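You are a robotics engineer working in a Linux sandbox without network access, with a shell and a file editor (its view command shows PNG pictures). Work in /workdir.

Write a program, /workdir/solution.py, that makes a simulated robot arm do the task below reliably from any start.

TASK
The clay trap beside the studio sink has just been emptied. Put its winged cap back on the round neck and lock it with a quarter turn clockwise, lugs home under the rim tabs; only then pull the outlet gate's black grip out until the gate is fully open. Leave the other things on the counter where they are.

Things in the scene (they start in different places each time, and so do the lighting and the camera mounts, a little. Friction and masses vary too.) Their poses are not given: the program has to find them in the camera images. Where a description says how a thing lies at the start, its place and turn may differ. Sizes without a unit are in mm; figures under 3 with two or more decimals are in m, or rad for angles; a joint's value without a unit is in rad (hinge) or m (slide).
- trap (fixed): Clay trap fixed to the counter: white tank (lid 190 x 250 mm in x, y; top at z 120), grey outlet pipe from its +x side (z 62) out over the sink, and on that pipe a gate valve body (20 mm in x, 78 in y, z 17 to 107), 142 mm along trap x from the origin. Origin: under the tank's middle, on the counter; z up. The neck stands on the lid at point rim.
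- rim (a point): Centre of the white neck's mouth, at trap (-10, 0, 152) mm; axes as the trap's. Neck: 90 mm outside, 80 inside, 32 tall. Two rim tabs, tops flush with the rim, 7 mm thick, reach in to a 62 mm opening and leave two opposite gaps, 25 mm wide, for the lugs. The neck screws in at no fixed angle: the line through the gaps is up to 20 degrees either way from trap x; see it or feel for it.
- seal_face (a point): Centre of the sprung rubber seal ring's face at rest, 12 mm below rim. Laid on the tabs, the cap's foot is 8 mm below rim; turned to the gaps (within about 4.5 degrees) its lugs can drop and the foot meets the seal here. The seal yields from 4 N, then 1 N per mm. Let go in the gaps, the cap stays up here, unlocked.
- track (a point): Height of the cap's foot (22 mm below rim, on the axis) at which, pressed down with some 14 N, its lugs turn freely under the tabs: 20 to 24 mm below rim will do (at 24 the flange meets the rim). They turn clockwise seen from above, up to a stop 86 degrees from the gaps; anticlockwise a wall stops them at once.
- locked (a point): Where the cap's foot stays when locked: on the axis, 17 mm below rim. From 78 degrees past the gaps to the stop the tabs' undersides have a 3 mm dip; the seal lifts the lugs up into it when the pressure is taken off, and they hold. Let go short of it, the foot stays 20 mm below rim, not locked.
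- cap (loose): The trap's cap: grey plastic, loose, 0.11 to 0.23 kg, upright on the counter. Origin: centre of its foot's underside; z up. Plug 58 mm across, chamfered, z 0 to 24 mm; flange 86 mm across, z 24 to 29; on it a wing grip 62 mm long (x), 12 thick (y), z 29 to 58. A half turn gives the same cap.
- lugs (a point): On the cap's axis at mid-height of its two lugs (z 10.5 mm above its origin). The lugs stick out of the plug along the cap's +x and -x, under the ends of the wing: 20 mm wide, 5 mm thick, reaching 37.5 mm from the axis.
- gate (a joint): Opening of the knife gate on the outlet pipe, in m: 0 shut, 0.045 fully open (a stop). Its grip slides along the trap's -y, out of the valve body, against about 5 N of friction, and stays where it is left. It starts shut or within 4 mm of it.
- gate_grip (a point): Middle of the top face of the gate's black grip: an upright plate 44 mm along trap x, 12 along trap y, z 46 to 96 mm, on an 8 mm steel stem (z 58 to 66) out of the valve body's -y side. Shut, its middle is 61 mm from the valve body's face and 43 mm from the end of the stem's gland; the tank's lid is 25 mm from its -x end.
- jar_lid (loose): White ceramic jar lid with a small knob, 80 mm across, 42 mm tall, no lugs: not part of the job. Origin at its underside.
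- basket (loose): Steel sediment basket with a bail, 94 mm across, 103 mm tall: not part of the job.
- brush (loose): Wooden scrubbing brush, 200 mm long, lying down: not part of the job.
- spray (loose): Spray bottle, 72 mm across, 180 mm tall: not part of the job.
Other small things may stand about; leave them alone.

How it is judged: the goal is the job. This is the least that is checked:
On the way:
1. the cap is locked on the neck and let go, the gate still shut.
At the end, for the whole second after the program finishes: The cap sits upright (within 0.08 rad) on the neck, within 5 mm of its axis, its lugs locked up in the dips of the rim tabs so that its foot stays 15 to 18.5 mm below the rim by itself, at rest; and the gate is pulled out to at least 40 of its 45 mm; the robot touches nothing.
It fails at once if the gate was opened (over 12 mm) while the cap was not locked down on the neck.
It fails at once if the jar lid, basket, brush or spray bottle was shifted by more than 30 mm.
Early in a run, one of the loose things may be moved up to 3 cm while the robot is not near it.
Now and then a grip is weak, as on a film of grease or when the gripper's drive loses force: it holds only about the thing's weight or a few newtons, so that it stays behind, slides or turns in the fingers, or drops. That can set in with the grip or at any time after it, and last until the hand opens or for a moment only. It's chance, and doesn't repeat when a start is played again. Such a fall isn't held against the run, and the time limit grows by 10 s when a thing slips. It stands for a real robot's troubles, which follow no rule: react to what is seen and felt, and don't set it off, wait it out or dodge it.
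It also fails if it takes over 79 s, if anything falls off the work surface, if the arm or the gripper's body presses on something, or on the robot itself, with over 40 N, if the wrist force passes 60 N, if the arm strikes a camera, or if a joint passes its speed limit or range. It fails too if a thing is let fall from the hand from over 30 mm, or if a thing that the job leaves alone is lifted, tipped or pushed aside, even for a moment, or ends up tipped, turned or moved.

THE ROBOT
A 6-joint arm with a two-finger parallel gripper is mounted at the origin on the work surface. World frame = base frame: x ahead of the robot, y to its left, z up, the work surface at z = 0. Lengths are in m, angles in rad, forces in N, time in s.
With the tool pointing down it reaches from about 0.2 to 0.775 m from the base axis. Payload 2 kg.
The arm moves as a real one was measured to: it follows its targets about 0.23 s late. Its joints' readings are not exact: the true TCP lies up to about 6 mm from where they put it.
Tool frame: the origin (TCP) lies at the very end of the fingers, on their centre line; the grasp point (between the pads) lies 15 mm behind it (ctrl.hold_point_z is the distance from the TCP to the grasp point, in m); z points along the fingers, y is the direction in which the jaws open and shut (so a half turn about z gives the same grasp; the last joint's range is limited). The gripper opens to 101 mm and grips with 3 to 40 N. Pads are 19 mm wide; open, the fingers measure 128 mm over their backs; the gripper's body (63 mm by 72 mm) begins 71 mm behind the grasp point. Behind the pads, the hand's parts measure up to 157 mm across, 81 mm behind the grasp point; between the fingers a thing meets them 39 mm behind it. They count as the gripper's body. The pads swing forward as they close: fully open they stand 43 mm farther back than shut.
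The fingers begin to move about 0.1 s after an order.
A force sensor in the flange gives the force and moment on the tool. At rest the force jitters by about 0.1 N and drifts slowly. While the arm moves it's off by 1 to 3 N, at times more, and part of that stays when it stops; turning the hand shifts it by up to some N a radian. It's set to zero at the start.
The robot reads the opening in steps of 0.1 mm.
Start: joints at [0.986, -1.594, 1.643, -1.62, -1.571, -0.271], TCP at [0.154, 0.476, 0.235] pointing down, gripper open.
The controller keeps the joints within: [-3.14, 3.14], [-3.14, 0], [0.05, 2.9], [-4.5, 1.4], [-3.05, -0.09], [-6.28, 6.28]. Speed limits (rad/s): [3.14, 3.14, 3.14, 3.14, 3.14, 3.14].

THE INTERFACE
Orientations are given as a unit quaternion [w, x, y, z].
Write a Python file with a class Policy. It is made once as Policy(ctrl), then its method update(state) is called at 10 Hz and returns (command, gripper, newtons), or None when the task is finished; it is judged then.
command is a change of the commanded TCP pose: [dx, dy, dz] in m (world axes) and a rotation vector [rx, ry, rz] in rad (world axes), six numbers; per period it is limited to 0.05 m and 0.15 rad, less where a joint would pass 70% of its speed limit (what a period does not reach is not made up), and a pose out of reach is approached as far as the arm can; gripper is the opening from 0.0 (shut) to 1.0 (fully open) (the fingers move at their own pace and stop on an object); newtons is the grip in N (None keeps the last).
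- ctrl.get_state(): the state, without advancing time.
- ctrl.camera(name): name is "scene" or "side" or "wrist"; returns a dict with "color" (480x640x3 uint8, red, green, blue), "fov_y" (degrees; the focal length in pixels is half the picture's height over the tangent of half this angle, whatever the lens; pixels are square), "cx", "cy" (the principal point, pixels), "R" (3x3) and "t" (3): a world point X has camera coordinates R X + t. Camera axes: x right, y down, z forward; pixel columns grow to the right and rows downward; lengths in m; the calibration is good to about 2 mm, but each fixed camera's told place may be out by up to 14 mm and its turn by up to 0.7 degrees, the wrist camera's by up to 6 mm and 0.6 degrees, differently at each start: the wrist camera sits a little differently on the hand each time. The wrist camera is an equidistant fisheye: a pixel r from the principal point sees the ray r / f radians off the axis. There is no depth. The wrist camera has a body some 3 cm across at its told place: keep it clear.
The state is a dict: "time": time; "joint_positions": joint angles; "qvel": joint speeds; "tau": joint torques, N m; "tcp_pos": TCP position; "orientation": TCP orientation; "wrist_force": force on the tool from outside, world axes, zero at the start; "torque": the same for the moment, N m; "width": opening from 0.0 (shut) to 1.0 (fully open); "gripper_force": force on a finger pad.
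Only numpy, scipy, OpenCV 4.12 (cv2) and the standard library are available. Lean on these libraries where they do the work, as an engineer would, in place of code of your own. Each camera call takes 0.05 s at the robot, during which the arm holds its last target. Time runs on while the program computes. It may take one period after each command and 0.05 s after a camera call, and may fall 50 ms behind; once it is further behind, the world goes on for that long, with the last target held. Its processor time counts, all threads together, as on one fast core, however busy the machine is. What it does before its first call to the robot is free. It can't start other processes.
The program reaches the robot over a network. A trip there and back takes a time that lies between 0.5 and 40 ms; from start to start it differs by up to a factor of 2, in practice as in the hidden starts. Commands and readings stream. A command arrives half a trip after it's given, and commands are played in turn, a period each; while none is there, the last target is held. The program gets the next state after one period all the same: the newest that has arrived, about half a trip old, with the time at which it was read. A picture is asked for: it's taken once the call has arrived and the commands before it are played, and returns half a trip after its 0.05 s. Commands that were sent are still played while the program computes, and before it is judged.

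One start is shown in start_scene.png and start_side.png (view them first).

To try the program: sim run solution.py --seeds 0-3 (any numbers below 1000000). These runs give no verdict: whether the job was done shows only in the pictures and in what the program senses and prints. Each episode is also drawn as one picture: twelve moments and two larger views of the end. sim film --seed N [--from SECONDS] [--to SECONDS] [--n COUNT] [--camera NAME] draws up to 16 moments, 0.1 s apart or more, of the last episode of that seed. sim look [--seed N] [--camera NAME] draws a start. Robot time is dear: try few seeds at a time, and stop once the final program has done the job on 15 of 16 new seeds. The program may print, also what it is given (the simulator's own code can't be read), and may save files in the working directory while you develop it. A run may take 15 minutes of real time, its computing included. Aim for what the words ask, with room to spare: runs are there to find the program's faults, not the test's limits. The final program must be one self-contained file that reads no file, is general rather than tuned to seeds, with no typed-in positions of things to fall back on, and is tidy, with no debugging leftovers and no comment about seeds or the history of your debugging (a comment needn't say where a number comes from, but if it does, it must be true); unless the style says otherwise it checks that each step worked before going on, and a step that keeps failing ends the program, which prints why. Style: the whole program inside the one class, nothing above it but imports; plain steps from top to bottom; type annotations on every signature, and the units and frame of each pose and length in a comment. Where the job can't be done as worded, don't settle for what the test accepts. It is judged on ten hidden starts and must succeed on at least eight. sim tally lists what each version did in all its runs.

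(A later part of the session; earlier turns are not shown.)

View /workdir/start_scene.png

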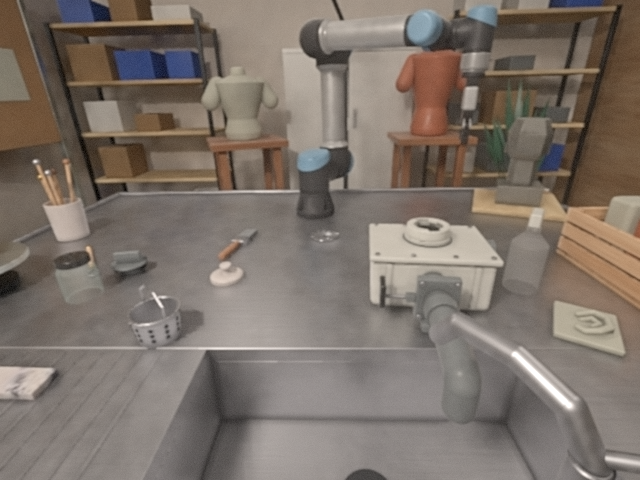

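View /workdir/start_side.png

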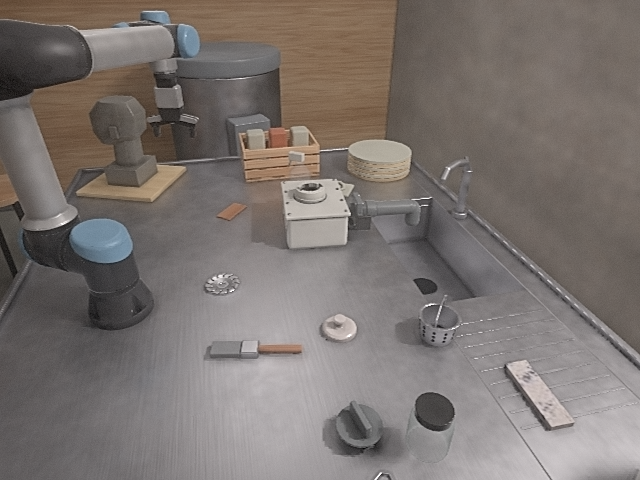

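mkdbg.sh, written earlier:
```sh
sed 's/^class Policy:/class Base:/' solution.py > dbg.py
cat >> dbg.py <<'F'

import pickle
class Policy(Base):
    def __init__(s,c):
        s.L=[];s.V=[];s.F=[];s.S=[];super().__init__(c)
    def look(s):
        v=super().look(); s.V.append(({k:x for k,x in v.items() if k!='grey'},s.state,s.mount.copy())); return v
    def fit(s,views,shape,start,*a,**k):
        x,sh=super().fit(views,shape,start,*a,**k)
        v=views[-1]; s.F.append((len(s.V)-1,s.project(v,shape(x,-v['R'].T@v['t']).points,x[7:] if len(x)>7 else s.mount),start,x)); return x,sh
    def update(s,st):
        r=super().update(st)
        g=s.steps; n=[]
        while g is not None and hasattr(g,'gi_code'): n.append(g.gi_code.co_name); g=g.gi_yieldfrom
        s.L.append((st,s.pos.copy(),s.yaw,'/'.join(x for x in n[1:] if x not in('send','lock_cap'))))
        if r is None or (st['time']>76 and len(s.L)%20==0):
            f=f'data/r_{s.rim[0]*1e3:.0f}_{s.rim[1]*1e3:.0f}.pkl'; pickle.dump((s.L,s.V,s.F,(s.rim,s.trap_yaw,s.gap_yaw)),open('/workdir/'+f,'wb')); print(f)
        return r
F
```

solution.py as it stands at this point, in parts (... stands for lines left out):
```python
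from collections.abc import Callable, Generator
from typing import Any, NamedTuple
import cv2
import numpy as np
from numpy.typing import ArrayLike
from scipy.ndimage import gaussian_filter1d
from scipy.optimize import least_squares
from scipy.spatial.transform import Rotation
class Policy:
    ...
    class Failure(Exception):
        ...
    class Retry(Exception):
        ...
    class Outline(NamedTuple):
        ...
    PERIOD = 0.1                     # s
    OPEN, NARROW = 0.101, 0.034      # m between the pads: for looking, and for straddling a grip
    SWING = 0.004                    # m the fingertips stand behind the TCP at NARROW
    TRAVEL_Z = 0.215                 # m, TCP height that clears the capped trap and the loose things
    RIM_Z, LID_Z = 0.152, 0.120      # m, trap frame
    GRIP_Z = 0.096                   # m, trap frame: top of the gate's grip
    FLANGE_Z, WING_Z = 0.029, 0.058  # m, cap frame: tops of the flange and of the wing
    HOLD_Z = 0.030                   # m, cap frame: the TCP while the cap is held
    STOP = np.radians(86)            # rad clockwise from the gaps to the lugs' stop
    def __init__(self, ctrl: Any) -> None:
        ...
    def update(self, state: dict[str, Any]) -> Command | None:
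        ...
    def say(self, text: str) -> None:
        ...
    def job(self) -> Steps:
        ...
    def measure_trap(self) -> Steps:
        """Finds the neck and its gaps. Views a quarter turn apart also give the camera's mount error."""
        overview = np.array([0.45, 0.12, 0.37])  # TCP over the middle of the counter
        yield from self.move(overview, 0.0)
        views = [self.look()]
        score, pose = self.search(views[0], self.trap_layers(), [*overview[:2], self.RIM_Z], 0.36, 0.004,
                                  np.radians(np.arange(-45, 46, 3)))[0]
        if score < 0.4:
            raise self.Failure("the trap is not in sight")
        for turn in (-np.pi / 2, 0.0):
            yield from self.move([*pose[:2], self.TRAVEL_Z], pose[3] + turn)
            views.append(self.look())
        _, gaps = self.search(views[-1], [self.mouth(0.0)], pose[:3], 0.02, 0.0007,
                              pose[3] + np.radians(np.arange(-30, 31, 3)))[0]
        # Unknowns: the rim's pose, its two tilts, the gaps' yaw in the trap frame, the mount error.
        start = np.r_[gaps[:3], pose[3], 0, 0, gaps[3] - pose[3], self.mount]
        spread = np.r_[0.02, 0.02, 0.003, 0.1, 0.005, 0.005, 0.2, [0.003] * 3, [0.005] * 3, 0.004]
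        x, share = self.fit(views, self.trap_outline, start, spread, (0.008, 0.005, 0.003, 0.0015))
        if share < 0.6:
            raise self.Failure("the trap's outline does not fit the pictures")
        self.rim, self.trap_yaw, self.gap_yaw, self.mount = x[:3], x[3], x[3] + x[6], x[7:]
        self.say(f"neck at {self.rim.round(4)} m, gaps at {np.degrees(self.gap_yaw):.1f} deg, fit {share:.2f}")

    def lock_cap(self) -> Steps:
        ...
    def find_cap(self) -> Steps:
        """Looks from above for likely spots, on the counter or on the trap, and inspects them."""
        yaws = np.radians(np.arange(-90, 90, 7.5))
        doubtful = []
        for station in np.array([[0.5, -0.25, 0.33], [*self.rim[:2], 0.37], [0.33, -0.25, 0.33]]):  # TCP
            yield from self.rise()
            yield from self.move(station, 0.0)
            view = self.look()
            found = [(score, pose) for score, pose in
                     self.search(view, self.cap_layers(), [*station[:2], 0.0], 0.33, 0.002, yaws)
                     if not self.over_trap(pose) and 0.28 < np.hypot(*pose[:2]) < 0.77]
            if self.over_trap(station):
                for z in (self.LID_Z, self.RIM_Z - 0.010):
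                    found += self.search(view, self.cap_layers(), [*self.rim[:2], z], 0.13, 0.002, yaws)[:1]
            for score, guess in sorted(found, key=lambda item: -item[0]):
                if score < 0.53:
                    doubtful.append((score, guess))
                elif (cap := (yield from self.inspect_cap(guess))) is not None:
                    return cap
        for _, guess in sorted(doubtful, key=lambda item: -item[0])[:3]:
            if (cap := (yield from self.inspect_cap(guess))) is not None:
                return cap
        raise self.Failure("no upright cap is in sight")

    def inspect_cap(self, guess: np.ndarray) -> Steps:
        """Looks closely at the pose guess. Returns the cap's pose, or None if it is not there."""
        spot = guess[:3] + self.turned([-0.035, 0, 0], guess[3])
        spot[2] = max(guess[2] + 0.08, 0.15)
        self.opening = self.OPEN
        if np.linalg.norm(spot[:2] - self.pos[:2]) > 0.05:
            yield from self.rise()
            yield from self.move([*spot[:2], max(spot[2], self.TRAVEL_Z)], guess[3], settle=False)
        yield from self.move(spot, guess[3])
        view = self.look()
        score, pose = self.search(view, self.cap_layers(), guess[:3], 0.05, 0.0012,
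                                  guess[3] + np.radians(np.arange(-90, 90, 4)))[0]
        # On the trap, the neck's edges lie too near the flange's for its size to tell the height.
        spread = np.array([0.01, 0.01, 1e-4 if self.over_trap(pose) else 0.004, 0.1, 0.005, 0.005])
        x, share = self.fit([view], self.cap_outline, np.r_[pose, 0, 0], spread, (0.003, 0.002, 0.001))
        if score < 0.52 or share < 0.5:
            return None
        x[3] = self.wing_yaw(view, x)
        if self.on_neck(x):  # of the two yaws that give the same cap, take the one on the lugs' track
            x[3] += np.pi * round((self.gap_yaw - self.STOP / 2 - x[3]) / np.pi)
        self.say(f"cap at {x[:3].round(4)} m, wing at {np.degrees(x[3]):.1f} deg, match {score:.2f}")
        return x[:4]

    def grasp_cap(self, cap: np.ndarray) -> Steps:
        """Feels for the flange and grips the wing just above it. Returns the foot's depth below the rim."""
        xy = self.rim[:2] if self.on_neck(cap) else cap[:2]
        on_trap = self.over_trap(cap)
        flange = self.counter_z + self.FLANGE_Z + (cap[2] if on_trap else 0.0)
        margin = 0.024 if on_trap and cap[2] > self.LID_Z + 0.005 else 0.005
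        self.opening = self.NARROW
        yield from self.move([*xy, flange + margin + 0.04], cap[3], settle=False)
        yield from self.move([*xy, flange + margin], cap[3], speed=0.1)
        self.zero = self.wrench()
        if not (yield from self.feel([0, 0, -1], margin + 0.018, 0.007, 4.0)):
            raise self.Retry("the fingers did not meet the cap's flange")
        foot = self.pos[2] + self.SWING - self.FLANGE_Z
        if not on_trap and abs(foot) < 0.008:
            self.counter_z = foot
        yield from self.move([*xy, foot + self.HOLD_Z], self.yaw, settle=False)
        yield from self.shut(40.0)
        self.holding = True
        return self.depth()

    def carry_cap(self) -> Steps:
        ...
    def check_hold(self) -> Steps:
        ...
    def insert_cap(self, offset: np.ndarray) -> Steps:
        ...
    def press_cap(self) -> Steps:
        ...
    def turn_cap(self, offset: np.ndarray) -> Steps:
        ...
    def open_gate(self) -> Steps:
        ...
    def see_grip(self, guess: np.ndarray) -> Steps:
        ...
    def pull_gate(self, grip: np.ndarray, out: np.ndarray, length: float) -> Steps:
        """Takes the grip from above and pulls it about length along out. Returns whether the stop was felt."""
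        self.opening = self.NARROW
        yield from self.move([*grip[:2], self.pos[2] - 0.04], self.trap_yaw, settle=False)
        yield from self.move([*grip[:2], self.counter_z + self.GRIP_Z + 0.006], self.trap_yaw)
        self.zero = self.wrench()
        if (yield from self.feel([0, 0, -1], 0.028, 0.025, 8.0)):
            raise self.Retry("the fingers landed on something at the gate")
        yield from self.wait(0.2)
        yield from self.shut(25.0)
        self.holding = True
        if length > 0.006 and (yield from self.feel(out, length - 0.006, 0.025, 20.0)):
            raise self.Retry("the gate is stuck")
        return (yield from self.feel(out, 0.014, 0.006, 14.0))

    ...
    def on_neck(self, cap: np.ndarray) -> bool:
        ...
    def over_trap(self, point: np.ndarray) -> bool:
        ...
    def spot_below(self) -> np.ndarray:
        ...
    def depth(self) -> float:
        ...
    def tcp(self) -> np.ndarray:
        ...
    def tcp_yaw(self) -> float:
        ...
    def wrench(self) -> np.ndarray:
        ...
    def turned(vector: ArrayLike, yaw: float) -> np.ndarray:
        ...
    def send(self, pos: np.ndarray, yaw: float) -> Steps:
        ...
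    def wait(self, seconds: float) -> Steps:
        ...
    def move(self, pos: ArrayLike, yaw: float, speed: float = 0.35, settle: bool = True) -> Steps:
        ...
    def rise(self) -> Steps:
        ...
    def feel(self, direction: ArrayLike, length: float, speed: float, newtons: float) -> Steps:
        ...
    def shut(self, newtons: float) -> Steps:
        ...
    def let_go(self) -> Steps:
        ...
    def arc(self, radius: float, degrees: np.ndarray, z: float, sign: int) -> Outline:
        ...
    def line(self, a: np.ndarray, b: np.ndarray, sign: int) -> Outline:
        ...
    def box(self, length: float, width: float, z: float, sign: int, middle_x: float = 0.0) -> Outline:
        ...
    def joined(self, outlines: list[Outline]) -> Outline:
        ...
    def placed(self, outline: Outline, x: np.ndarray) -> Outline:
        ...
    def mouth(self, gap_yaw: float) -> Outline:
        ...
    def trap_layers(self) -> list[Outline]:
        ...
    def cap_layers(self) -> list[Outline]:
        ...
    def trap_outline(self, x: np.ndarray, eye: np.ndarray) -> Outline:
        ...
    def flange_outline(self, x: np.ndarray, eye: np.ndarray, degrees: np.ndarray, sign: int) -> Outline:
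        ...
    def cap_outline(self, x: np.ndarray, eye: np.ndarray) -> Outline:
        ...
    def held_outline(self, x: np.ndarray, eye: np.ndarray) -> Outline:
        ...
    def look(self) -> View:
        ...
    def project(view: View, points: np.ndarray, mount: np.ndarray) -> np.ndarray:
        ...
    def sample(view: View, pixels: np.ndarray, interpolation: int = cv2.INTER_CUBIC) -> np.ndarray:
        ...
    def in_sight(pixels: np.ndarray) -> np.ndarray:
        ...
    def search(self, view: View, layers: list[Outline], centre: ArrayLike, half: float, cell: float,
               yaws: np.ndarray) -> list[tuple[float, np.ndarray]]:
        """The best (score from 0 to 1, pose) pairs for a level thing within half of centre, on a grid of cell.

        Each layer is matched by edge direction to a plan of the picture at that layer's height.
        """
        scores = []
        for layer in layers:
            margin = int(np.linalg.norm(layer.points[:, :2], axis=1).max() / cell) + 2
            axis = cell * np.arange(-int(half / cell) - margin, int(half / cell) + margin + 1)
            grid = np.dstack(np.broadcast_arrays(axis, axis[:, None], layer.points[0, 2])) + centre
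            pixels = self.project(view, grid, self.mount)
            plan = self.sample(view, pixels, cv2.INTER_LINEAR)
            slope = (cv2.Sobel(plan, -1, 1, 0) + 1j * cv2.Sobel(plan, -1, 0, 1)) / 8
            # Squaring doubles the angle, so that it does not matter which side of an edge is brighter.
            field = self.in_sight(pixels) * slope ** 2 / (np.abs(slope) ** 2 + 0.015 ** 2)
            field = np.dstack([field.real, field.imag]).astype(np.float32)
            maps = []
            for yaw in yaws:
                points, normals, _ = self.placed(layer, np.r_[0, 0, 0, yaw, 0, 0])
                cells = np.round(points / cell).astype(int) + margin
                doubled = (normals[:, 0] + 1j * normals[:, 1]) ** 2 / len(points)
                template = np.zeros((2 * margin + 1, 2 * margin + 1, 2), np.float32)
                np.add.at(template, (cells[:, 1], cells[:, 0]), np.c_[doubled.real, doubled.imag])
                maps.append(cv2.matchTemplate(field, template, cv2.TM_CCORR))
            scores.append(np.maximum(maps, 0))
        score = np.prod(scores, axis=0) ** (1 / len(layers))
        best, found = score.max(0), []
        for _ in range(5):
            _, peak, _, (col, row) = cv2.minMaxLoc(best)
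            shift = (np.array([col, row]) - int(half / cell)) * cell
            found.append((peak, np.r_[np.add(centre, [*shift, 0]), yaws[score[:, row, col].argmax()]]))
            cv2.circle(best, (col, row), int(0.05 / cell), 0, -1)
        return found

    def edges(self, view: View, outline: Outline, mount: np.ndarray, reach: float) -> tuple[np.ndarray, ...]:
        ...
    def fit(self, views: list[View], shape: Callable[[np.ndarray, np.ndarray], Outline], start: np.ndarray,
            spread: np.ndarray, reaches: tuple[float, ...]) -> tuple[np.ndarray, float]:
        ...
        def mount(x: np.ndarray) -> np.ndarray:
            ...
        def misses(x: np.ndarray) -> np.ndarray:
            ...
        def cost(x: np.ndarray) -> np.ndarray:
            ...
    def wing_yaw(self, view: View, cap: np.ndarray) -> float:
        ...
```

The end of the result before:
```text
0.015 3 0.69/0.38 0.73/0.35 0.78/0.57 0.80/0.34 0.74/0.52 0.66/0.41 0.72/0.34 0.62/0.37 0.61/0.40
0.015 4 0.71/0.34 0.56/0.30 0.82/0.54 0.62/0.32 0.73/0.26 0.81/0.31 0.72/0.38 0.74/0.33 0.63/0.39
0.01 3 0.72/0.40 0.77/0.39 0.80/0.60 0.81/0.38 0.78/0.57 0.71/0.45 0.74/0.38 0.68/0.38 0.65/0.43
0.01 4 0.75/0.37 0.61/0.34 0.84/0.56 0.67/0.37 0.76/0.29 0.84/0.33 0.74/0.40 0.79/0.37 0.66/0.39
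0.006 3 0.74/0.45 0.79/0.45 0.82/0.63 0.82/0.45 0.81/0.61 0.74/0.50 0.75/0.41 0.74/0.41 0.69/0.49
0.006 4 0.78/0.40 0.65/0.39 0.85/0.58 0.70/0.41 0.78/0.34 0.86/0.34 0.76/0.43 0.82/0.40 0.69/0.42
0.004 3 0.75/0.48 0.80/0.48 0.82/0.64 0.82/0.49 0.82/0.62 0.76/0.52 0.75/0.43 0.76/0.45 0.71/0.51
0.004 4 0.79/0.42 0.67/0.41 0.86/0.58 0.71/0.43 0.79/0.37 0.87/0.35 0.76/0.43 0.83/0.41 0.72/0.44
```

```bash
cd /workdir; cat > edit.py <<'E'
s=open('solution.py').read()
def R(a,b):
    global s
    assert s.count(a)==1,a
    s=s.replace(a,b)
R("0.015 ** 2","0.008 ** 2"); R("score < 0.53","score < 0.6")
R("self.feel(out, 0.014, 0.006, 14.0)","self.feel(out, 0.020, 0.006, 14.0)")
i=s.index("        view = self.look()\n        score, pose = self.search(view, self.cap_layers(), guess"); j=s.index("    def grasp_cap")
s=s[:i]+'''        score, cap = self.see_cap(guess)
        if score < 0.45:
            return None
        if score < 0.70:  # a faint cap stays put when seen from the side; a likeness of one does not
            yield from self.move(spot + self.turned([0, 0.06, 0], guess[3]), guess[3])
            second_score, second = self.see_cap(guess)
            if second_score < 0.45 or np.linalg.norm((second - cap)[:2]) > 0.005 or abs(second[3] - cap[3]) > 0.15:
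                return None
        if self.on_neck(cap):  # of the two yaws that give the same cap, take the one on the lugs' track
            cap[3] += np.pi * round((self.gap_yaw - self.STOP / 2 - cap[3]) / np.pi)
        self.say(f"cap at {np.round(cap[:3] * 1e3)} mm, wing at {np.degrees(cap[3]):.1f} deg, match {score:.2f}")
        return cap

    def see_cap(self, guess: np.ndarray) -> tuple[float, np.ndarray]:
        """Takes a picture. Returns the score and pose of the best match to the cap near the pose guess."""
        view = self.look()
        score, pose = self.search(view, self.cap_layers(), guess[:3], 0.05, 0.0012,
                                  guess[3] + np.radians(np.arange(-90, 90, 4)))[0]
        # On the trap, the neck's edges lie too near the flange's for its size to tell the height.
        spread = np.array([0.01, 0.01, 1e-4 if self.over_trap(pose) else 0.004, 0.1, 0.005, 0.005])
        x, _ = self.fit([view], self.cap_outline, np.r_[pose, 0, 0], spread, (0.003, 0.002, 0.001))
        return score, np.r_[x[:3], self.wing_yaw(view, x)]

'''+s[j:]
R('neck at {self.rim.round(4)} m,','neck at {np.round(self.rim * 1e3)} mm,')
R("if second_score < 0.45 or np.linalg.norm((second - cap)[:2]) > 0.005 or abs(second[3] - cap[3]) > 0.15:",
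"shift, turn = np.linalg.norm((second - cap)[:2]), abs(np.sin(second[3] - cap[3]))\n            if second_score < 0.45 or shift > 0.005 or turn > 0.15:")
open('solution.py','w').write(s)
E
python3 edit.py; sh mkdbg.sh; sed 's/^class Policy(Base):/class Dbg(Base):/' dbg.py > fp.py; cat >> fp.py <<'E'
class Policy(Dbg):
    def see_cap(s,g):
        r=super().see_cap(g); print('   see',round(r[0],2),(r[1][:3]*1e3).round(1),np.degrees(r[1][3]).round(1)); return r
    def job(s):
        yield from s.measure_trap()
        yield from s.move([.5,-.25,.33],0.)
        f=s.search(s.look(),s.cap_layers(),[.5,-.25,0],.33,.002,np.radians(np.arange(-90,90,7.5)))
        for sc,g in [x for x in f if not s.over_trap(x[1]) and .28<np.hypot(*x[1][:2])<.77][:3]:
            print('cand',round(sc,2)); c=yield from s.inspect_cap(g); print('   ->',c is not None)
E
sim run fp.py --seeds 7,103,105 | cut -c1-120
```

```text
seed 7: ran (26.07 s, 1.85 s of it while the program computed)
  peaks (forces smoothed over 0.04 s; joint_speed as a share of its limit): {'wrist_N': 0.85, 'joint_speed': 0.48}
  printed:
      8.1 s  neck at [473. 326. 153.] mm, gaps at 5.2 deg, fit 0.98
    cand 0.8
       see 0.78 [ 417.  -295.3   -3. ] -41.1
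     14.4 s  cap at [ 417. -295.   -3.] mm, wing at -41.1 deg, match 0.78
       -> True
    cand 0.58
       see 0.49 [ 642.6 -225.9    0.9] -62.6
       see 0.51 [ 680.6 -187.     3.8] 41.3
       -> False
    cand 0.47
       see 0.53 [ 668.7 -195.4    1.6] 53.6
       see 0.54 [ 692.3 -206.6    1.1] 54.0
       -> False
    data/r_473_326.pkl
seed 103: ran (23.47 s, 1.62 s of it while the program computed)
  peaks (forces smoothed over 0.04 s; joint_speed as a share of its limit): {'wrist_N': 0.88, 'joint_speed': 0.45}
  printed:
      7.7 s  neck at [403. 230. 153.] mm, gaps at 17.0 deg, fit 0.97
    cand 0.79
       see 0.65 [ 576.1 -320.4   -1.4] -3.8
       see 0.59 [ 575.9 -321.9   -3.3] -4.5
     14.4 s  cap at [ 576. -320.   -1.] mm, wing at -3.8 deg, match 0.65
       -> True
    cand 0.42
       see 0.34 [ 5.643e+02 -4.215e+02 -4.000e-01] 62.7
       -> False
    cand 0.39
       see 0.32 [462.   96.3   0.8] 12.4
       -> False
    data/r_403_230.pkl
seed 105: ran (23.5 s, 1.34 s of it while the program computed)
  peaks (forces smoothed over 0.04 s; joint_speed as a share of its limit): {'wrist_N': 0.73, 'joint_speed': 0.49}
  printed:
      7.9 s  neck at [417. 320. 153.] mm, gaps at 2.6 deg, fit 0.99
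    cand 0.81
       see 0.85 [ 577.6 -266.5   -1.2] -58.8
     14.2 s  cap at [ 578. -266.   -1.] mm, wing at -58.8 deg, match 0.85
       -> True
    cand 0.63
       see 0.56 [ 671.1 -208.2   -1.8] -35.8
       see 0.53 [ 691.1 -164.9   -2.3] 24.8
       -> False
    cand 0.38
       see 0.35 [ 512.8 -213.    -4.9] 10.5
       -> False
    data/r_417_320.pkl
seed 7 drawn, picture: /workdir/pics/film_29_7.png
seed 103 drawn, picture: /workdir/pics/film_29_103.png
seed 105 drawn, picture: /workdir/pics/film_29_105.png
3 run
```

```bash
cd /workdir; python3 - <<'E'
s=open('solution.py').read()
a="""        yield from self.move([*xy, flange + margin + 0.04], cap[3], settle=False)
        yield from self.move([*xy, flange + margin], cap[3], speed=0.1)
"""
assert a in s
s=s.replace(a,"""        yield from self.move([*xy, max(self.pos[2], flange + margin + 0.04)], cap[3], speed=0.12, settle=False)
        yield from self.move([*xy, flange + margin], cap[3], speed=0.15)
""")
open('solution.py','w').write(s)
E
awk 'length>120' solution.py; sim run solution.py --seeds 200-207 | grep -v 'drawn' | cut -c1-140
```

```text
seed 200: ran (50.25 s, 1.3 s of it while the program computed)
  peaks (forces smoothed over 0.04 s; joint_speed as a share of its limit): {'wrist_N': 25.92, 'joint_speed': 0.45}
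  printed:
      8.1 s  neck at [536. 100. 151.] mm, gaps at -14.1 deg, fit 0.98
     13.9 s  cap at [ 578. -333.   -2.] mm, wing at -68.4 deg, match 0.74
     35.7 s  cap at [535. 101. 134.] mm, wing at -99.7 deg, match 0.84
     35.7 s  cap let go 85.5 deg past the gaps
     48.9 s  gate seen 45.8 mm open, stop felt
     48.9 s  done: the cap is locked and the gate is open
seed 201: ran (50.38 s, 1.43 s of it while the program computed)
  peaks (forces smoothed over 0.04 s; joint_speed as a share of its limit): {'wrist_N': 29.19, 'joint_speed': 0.48}
  printed:
      7.8 s  neck at [455. 164. 152.] mm, gaps at 4.3 deg, fit 0.97
     14.0 s  cap at [ 594. -276.   -1.] mm, wing at -66.4 deg, match 0.80
     36.2 s  cap at [454. 165. 135.] mm, wing at -81.4 deg, match 0.80
     36.2 s  cap let go 85.7 deg past the gaps
     49.0 s  gate seen 45.6 mm open, stop felt
     49.0 s  done: the cap is locked and the gate is open
seed 202: ran (51.3 s, 1.51 s of it while the program computed)
  peaks (forces smoothed over 0.04 s; joint_speed as a share of its limit): {'wrist_N': 29.54, 'joint_speed': 0.48}
  printed:
      7.9 s  neck at [419. 212. 152.] mm, gaps at 19.2 deg, fit 0.97
     14.9 s  cap at [ 520. -156.    8.] mm, wing at -1.5 deg, match 0.65
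     36.6 s  cap at [418. 211. 135.] mm, wing at -66.1 deg, match 0.72
     36.6 s  cap let go 85.3 deg past the gaps
     49.9 s  gate seen 47.4 mm open, stop felt
     49.9 s  done: the cap is locked and the gate is open
seed 203: ran (50.03 s, 1.43 s of it while the program computed)
  peaks (forces smoothed over 0.04 s; joint_speed as a share of its limit): {'wrist_N': 24.92, 'joint_speed': 0.48}
  printed:
      8.1 s  neck at [492. 231. 150.] mm, gaps at -9.4 deg, fit 0.96
     14.0 s  cap at [ 504. -121.   -4.] mm, wing at 42.7 deg, match 0.80
     35.4 s  cap at [492. 232. 133.] mm, wing at -95.5 deg, match 0.86
     35.4 s  cap let go 86.1 deg past the gaps
     48.6 s  gate seen 46.4 mm open, stop felt
     48.6 s  done: the cap is locked and the gate is open
seed 204: ran (51.28 s, 1.71 s of it while the program computed)
  peaks (forces smoothed over 0.04 s; joint_speed as a share of its limit): {'wrist_N': 26.48, 'joint_speed': 0.45}
  printed:
      8.0 s  neck at [482. 120. 152.] mm, gaps at -16.7 deg, fit 1.00
     14.2 s  cap at [ 518. -377.   -1.] mm, wing at -64.5 deg, match 0.87
     36.6 s  cap at [481. 121. 135.] mm, wing at -101.8 deg, match 0.72
     36.6 s  cap let go 85.1 deg past the gaps
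     49.9 s  gate seen 47.1 mm open, stop felt
     49.9 s  done: the cap is locked and the gate is open
seed 205: ran (48.27 s, 1.43 s of it while the program computed)
  peaks (forces smoothed over 0.04 s; joint_speed as a share of its limit): {'wrist_N': 29.19, 'joint_speed': 0.45}
  printed:
      8.0 s  neck at [530.  57. 153.] mm, gaps at -24.9 deg, fit 0.94
     12.6 s  cap at [ 565. -210.   -0.] mm, wing at 3.8 deg, match 0.71
     33.7 s  cap at [530.  58. 136.] mm, wing at -110.6 deg, match 0.88
     33.7 s  cap let go 85.7 deg past the gaps
     46.9 s  gate seen 44.8 mm open, stop felt
     46.9 s  done: the cap is locked and the gate is open
seed 206: ran (49.28 s, 1.54 s of it while the program computed)
  peaks (forces smoothed over 0.04 s; joint_speed as a share of its limit): {'wrist_N': 30.58, 'joint_speed': 0.47}
  printed:
      8.0 s  neck at [439.  95. 151.] mm, gaps at 9.1 deg, fit 0.97
     14.3 s  cap at [ 526. -155.    0.] mm, wing at 73.6 deg, match 0.77
     35.1 s  cap at [440.  95. 134.] mm, wing at -75.8 deg, match 0.85
     35.1 s  cap let go 84.9 deg past the gaps
     47.9 s  gate seen 46.4 mm open, stop felt
     47.9 s  done: the cap is locked and the gate is open
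seed 207: ran (52.44 s, 2.01 s of it while the program computed)
  peaks (forces smoothed over 0.04 s; joint_speed as a share of its limit): {'wrist_N': 32.43, 'joint_speed': 0.46}
  printed:
      7.9 s  neck at [414. 233. 152.] mm, gaps at -5.8 deg, fit 0.95
     15.3 s  cap at [ 460. -178.    4.] mm, wing at 26.1 deg, match 0.65
     37.6 s  cap at [413. 234. 135.] mm, wing at -92.0 deg, match 0.85
     37.6 s  cap let go 86.1 deg past the gaps
     51.0 s  gate seen 45.9 mm open, stop felt
     51.0 s  done: the cap is locked and the gate is open
8 run
```

```bash
cd /workdir; sim run solution.py --seeds 208-215 | grep -v 'drawn' | cut -c1-140; python3 - <<'E'
import cv2,glob,numpy as np,os
I=[]
for s in range(200,216):
    im=cv2.imread(max(glob.glob(f'pics/film_*_{s}.png'),key=os.path.getmtime))[675:]
    c=np.hstack([im[40:340,60:380],im[80:380,760:1120]]); cv2.putText(c,str(s),(5,20),0,.7,(0,255,255),2); I.append(c)
I+=[0*I[0]]*2
cv2.imwrite('m.png',np.vstack([np.hstack(I[i:i+3]) for i in range(0,18,3)]))
E
sim tally solution.py
```

View /workdir/m.png

```text
seed 208: ran (50.13 s, 1.22 s of it while the program computed)
  peaks (forces smoothed over 0.04 s; joint_speed as a share of its limit): {'wrist_N': 28.05, 'joint_speed': 0.48}
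  printed:
      8.0 s  neck at [422. 125. 154.] mm, gaps at 18.4 deg, fit 0.98
     14.0 s  cap at [ 546. -329.    1.] mm, wing at -83.4 deg, match 0.72
     36.4 s  cap at [422. 126. 137.] mm, wing at -66.1 deg, match 0.83
     36.4 s  cap let go 84.5 deg past the gaps
     48.7 s  gate seen 45.1 mm open, stop felt
     48.7 s  done: the cap is locked and the gate is open
seed 209: ran (49.81 s, 1.48 s of it while the program computed)
  peaks (forces smoothed over 0.04 s; joint_speed as a share of its limit): {'wrist_N': 26.55, 'joint_speed': 0.49}
  printed:
      8.3 s  neck at [461. 241. 153.] mm, gaps at -5.0 deg, fit 0.98
     14.6 s  cap at [ 554. -104.   -1.] mm, wing at -70.3 deg, match 0.88
     35.1 s  cap at [462. 241. 136.] mm, wing at -90.0 deg, match 0.85
     35.1 s  cap let go 85.0 deg past the gaps
     48.4 s  gate seen 46.6 mm open, stop felt
     48.4 s  done: the cap is locked and the gate is open
seed 210: ran (50.03 s, 1.28 s of it while the program computed)
  peaks (forces smoothed over 0.04 s; joint_speed as a share of its limit): {'wrist_N': 28.6, 'joint_speed': 0.47}
  printed:
      7.9 s  neck at [418. 163. 153.] mm, gaps at 2.2 deg, fit 0.96
     14.1 s  cap at [ 389. -251.    1.] mm, wing at 77.0 deg, match 0.72
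     35.7 s  cap at [418. 163. 136.] mm, wing at -82.3 deg, match 0.82
     35.7 s  cap let go 84.5 deg past the gaps
     48.6 s  gate seen 46.8 mm open, stop felt
     48.6 s  done: the cap is locked and the gate is open
seed 211: ran (49.15 s, 1.83 s of it while the program computed)
  peaks (forces smoothed over 0.04 s; joint_speed as a share of its limit): {'wrist_N': 26.43, 'joint_speed': 0.46}
  printed:
      7.8 s  neck at [533. 210. 153.] mm, gaps at 6.8 deg, fit 0.96
     14.0 s  cap at [462. -41.  -1.] mm, wing at 6.5 deg, match 0.78
     34.8 s  cap at [532. 211. 136.] mm, wing at -78.5 deg, match 0.77
     34.8 s  cap let go 85.2 deg past the gaps
     47.8 s  gate seen 46.0 mm open, stop felt
     47.8 s  done: the cap is locked and the gate is open
seed 212: ran (58.87 s, 2.02 s of it while the program computed)
  peaks (forces smoothed over 0.04 s; joint_speed as a share of its limit): {'wrist_N': 35.91, 'joint_speed': 0.47}
  printed:
      7.9 s  neck at [395. 158. 154.] mm, gaps at 13.8 deg, fit 0.82
     13.8 s  cap at [556. -96.   1.] mm, wing at 20.3 deg, match 0.71
     24.5 s  trouble: the cap stopped 4 mm below the rim
     26.6 s  cap at [393. 159. 137.] mm, wing at 14.1 deg, match 0.86
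     43.8 s  cap at [401. 160. 137.] mm, wing at -72.0 deg, match 0.75
     43.8 s  cap let go 85.8 deg past the gaps
     57.5 s  gate seen 46.9 mm open, stop felt
     57.5 s  done: the cap is locked and the gate is open
seed 213: ran (50.32 s, 1.43 s of it while the program computed)
  peaks (forces smoothed over 0.04 s; joint_speed as a share of its limit): {'wrist_N': 29.71, 'joint_speed': 0.46}
  printed:
      7.9 s  neck at [546. 223. 153.] mm, gaps at -18.5 deg, fit 0.97
     13.5 s  cap at [ 530. -176.   -0.] mm, wing at -19.7 deg, match 0.79
     35.4 s  cap at [546. 223. 136.] mm, wing at -104.9 deg, match 0.80
     35.4 s  cap let go 86.4 deg past the gaps
     48.9 s  gate seen 45.9 mm open, stop felt
     48.9 s  done: the cap is locked and the gate is open
seed 214: ran (49.16 s, 1.45 s of it while the program computed)
  peaks (forces smoothed over 0.04 s; joint_speed as a share of its limit): {'wrist_N': 23.88, 'joint_speed': 0.47}
  printed:
      7.8 s  neck at [516.  38. 152.] mm, gaps at -7.8 deg, fit 0.92
     13.2 s  cap at [ 470. -419.   -2.] mm, wing at 59.0 deg, match 0.80
     34.9 s  cap at [515.  39. 135.] mm, wing at -91.2 deg, match 0.81
     34.9 s  cap let go 83.4 deg past the gaps
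     47.8 s  gate seen 44.6 mm open, stop felt
     47.8 s  done: the cap is locked and the gate is open
seed 215: ran (49.61 s, 1.53 s of it while the program computed)
  peaks (forces smoothed over 0.04 s; joint_speed as a share of its limit): {'wrist_N': 30.23, 'joint_speed': 0.45}
  printed:
      7.7 s  neck at [525. 141. 151.] mm, gaps at 13.2 deg, fit 0.98
     13.5 s  cap at [ 464. -314.   -4.] mm, wing at -49.7 deg, match 0.77
     35.4 s  cap at [525. 141. 134.] mm, wing at -71.3 deg, match 0.73
     35.4 s  cap let go 84.5 deg past the gaps
     48.2 s  gate seen 45.5 mm open, stop felt
     48.2 s  done: the cap is locked and the gate is open
8 run
version 1, probe.py: 1 runs, on seeds 1; peak wrist force 1 N, highest fall 0 mm, largest shift of a thing to be left alone 0 mm
version 2, probe2.py: 4 runs, on seeds 2-5; peak wrist force 1 N, highest fall 0 mm, largest shift of a thing to be left alone 0 mm
version 3, dbg.py: 1 runs, on seeds 2; peak wrist force 37 N, highest fall 0 mm, largest shift of a thing to be left alone 0 mm
version 4, dbg.py: 4 runs, on seeds 0-1,6-7; peak wrist force 29 N, highest fall 0 mm, largest shift of a thing to be left alone 0 mm
version 5, inj.py: 4 runs, on seeds 0-1,6-7; peak wrist force 61 N, highest fall 131 mm, largest shift of a thing to be left alone 0 mm
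version 6, inj.py: 4 runs, on seeds 1-3,5; peak wrist force 35 N, highest fall 40 mm, largest shift of a thing to be left alone 0 mm
version 7, solution.py: 6 runs, on seeds 100-105; peak wrist force 35 N, highest fall 0 mm, largest shift of a thing to be left alone 0 mm
version 8, dbg.py: 2 runs, on seeds 103,105; peak wrist force 35 N, highest fall 0 mm, largest shift of a thing to be left alone 0 mm
version 9, fp.py: 3 runs, on seeds 7,103,105; peak wrist force 1 N, highest fall 0 mm, largest shift of a thing to be left alone 0 mm
version 10, solution.py as it stands: 16 runs, on seeds 200-215; peak wrist force 36 N, highest fall 2 mm, largest shift of a thing to be left alone 0 mm
```

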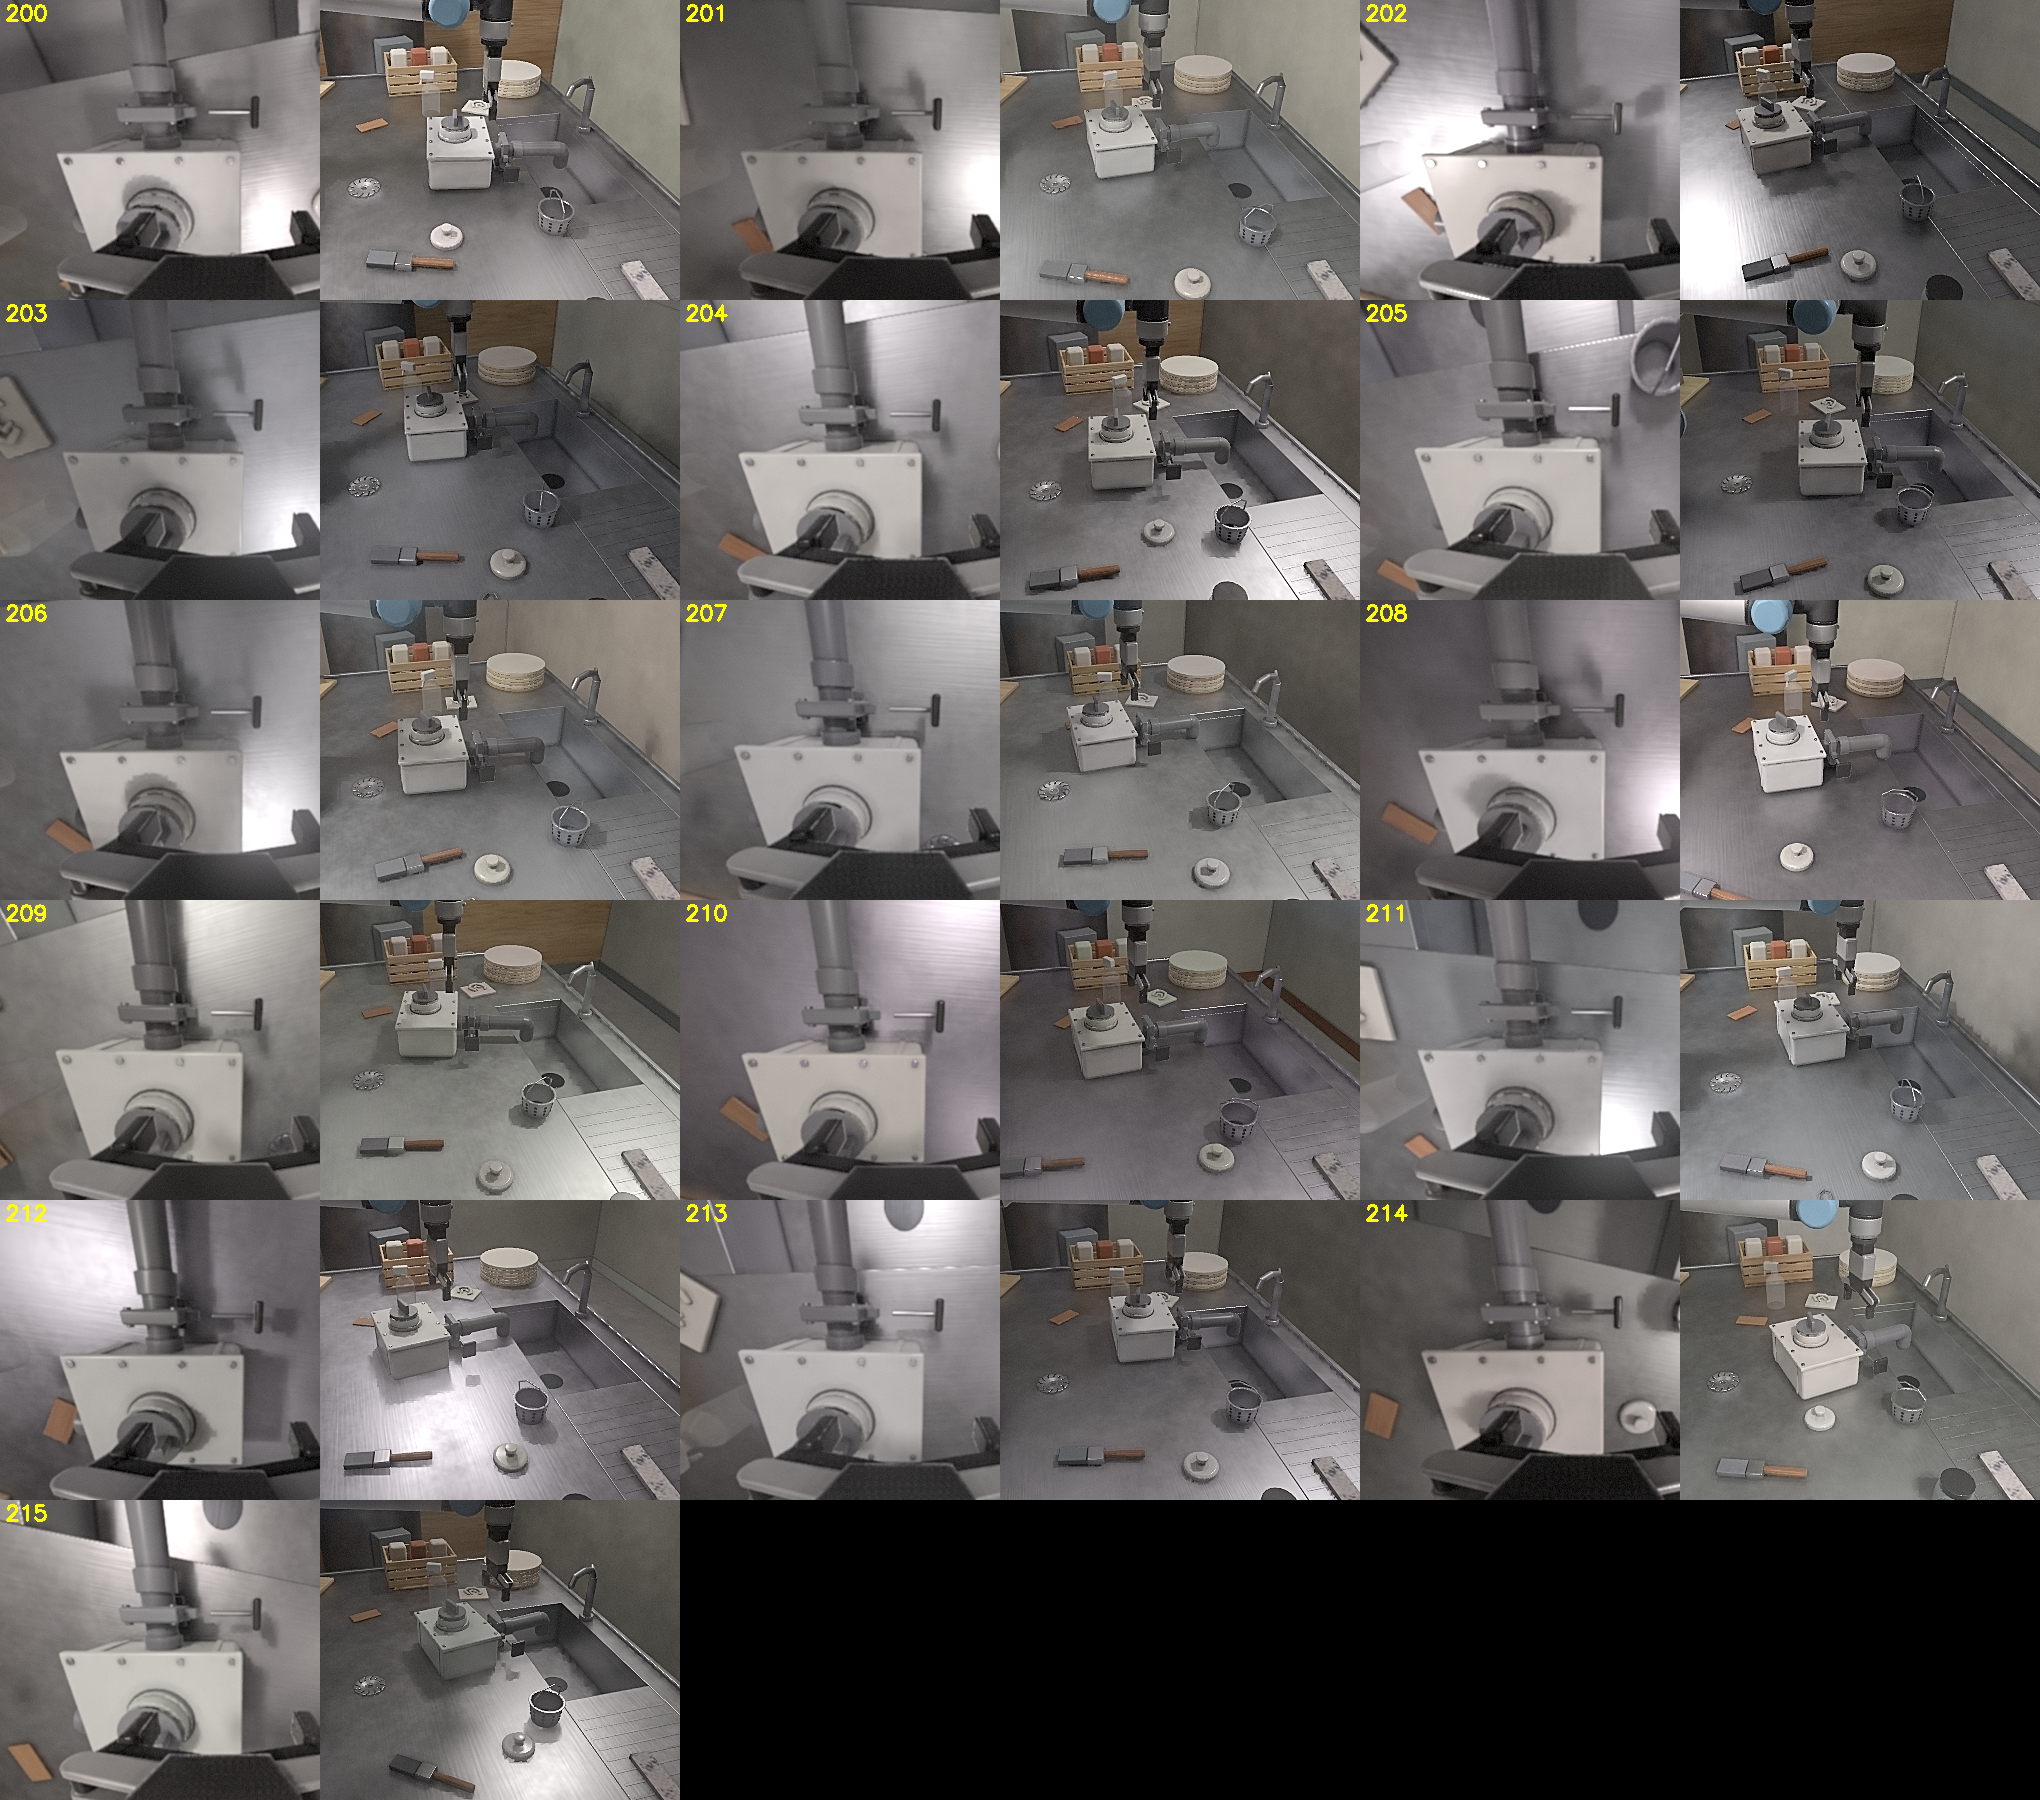

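```bash
cd /workdir; sim film --seed 212 --from 23 --to 44 --n 12 --camera wrist; mkdir -p dev; mv probe*.py off*.py t.py t2.py t3.py vis.py edit.py dbg.py inj.py fp.py show.py mk*.sh m.png m2.png data dev/; rm -rf __pycache__; ls; sed -n 1,60p solution.py; cp pics/$(ls -t pics | head -1) dev/last.png
```

View /workdir/dev/last.png

```text
picture: /workdir/pics/part_3_212.png
dev
pics
solution.py
start_scene.png
start_side.png
from collections.abc import Callable, Generator
from typing import Any, NamedTuple

import cv2
import numpy as np
from numpy.typing import ArrayLike
from scipy.ndimage import gaussian_filter1d
from scipy.optimize import least_squares
from scipy.spatial.transform import Rotation


class Policy:
    """Locks the winged cap on the clay trap, then pulls the outlet gate open.

    Lengths are in m, angles in rad, forces in N and moments in N m. Positions, yaws and forces are
    in the world frame unless a comment names another. A pose is [x, y, z, yaw]; the cap's is that
    of its foot, with the yaw of its wing. The hand always points down, so its pose is the TCP and
    the yaw of tool x, the side the wrist camera is on. Each step is a generator that yields one
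    command per period. The wrist camera gives places and turns; touch gives heights.
    """

    Command = tuple[np.ndarray, float, float]  # change of pose, opening from 0 to 1, grip force
    Steps = Generator[Command, None, Any]
    View = dict[str, Any]                      # a camera call's result, with "grey": log brightness

    class Failure(Exception):
        """A step cannot be done; the program ends."""

    class Retry(Exception):
        """A step did not work and is worth another try."""

    class Outline(NamedTuple):
        """Points on a thing's level edges, with their unit normals."""
        points: np.ndarray   # (n, 3), m
        normals: np.ndarray  # (n, 3)
        sign: np.ndarray     # (n,): -1 where the picture brightens along the normal, 0 where unknown

    PERIOD = 0.1                     # s
    OPEN, NARROW = 0.101, 0.034      # m between the pads: for looking, and for straddling a grip
    SWING = 0.004                    # m the fingertips stand behind the TCP at NARROW
    TRAVEL_Z = 0.215                 # m, TCP height that clears the capped trap and the loose things
    RIM_Z, LID_Z = 0.152, 0.120      # m, trap frame
    GRIP_Z = 0.096                   # m, trap frame: top of the gate's grip
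    FLANGE_Z, WING_Z = 0.029, 0.058  # m, cap frame: tops of the flange and of the wing
    HOLD_Z = 0.030                   # m, cap frame: the TCP while the cap is held
    STOP = np.radians(86)            # rad clockwise from the gaps to the lugs' stop

    def __init__(self, ctrl: Any) -> None:
        self.ctrl = ctrl
        self.state = ctrl.get_state()
        self.pos, self.yaw = self.tcp(), self.tcp_yaw()  # commanded hand pose
        self.opening, self.newtons = self.OPEN, 40.0     # commanded grip: m, N
        self.holding = False
        self.zero = self.wrench()  # the force sensor's reading when nothing is touched
        self.mount = np.zeros(7)   # camera frame: shift (m), turn (rad), and relative focal error
        self.rim = np.zeros(3)     # centre of the neck's mouth, as seen
        self.trap_yaw = 0.0
        self.gap_yaw = 0.0         # of the line through the gaps
        self.counter_z = 0.0       # the counter's height in the arm's readings, as felt
        self.steps = self.job()
```

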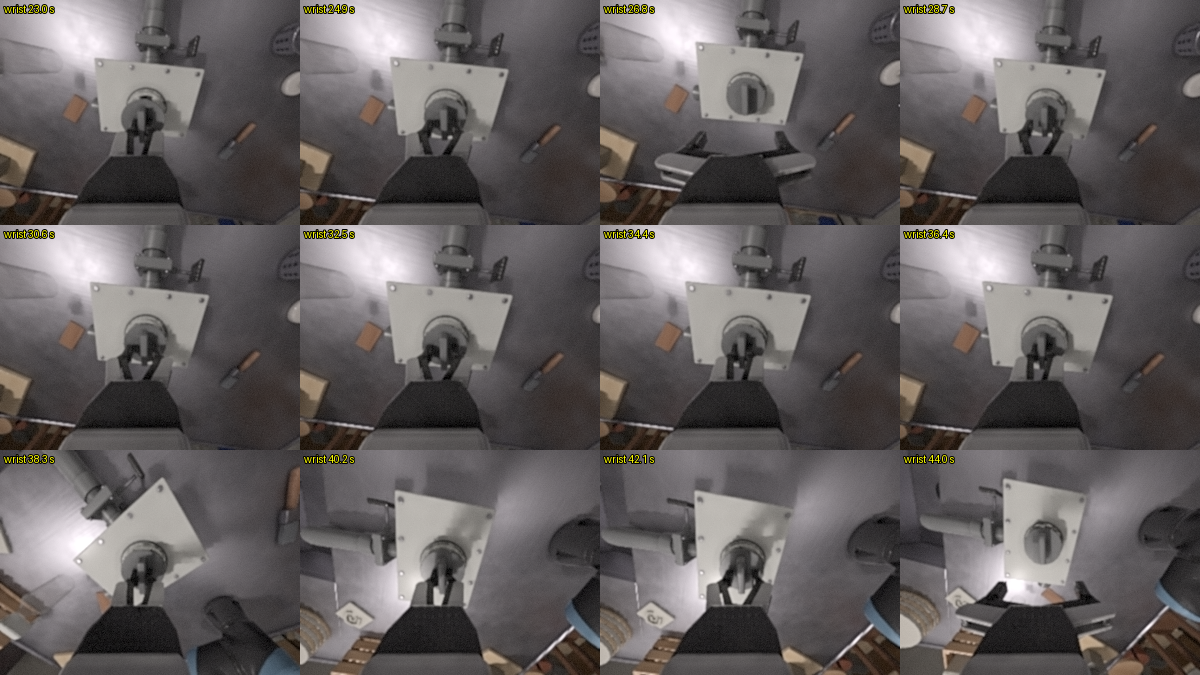

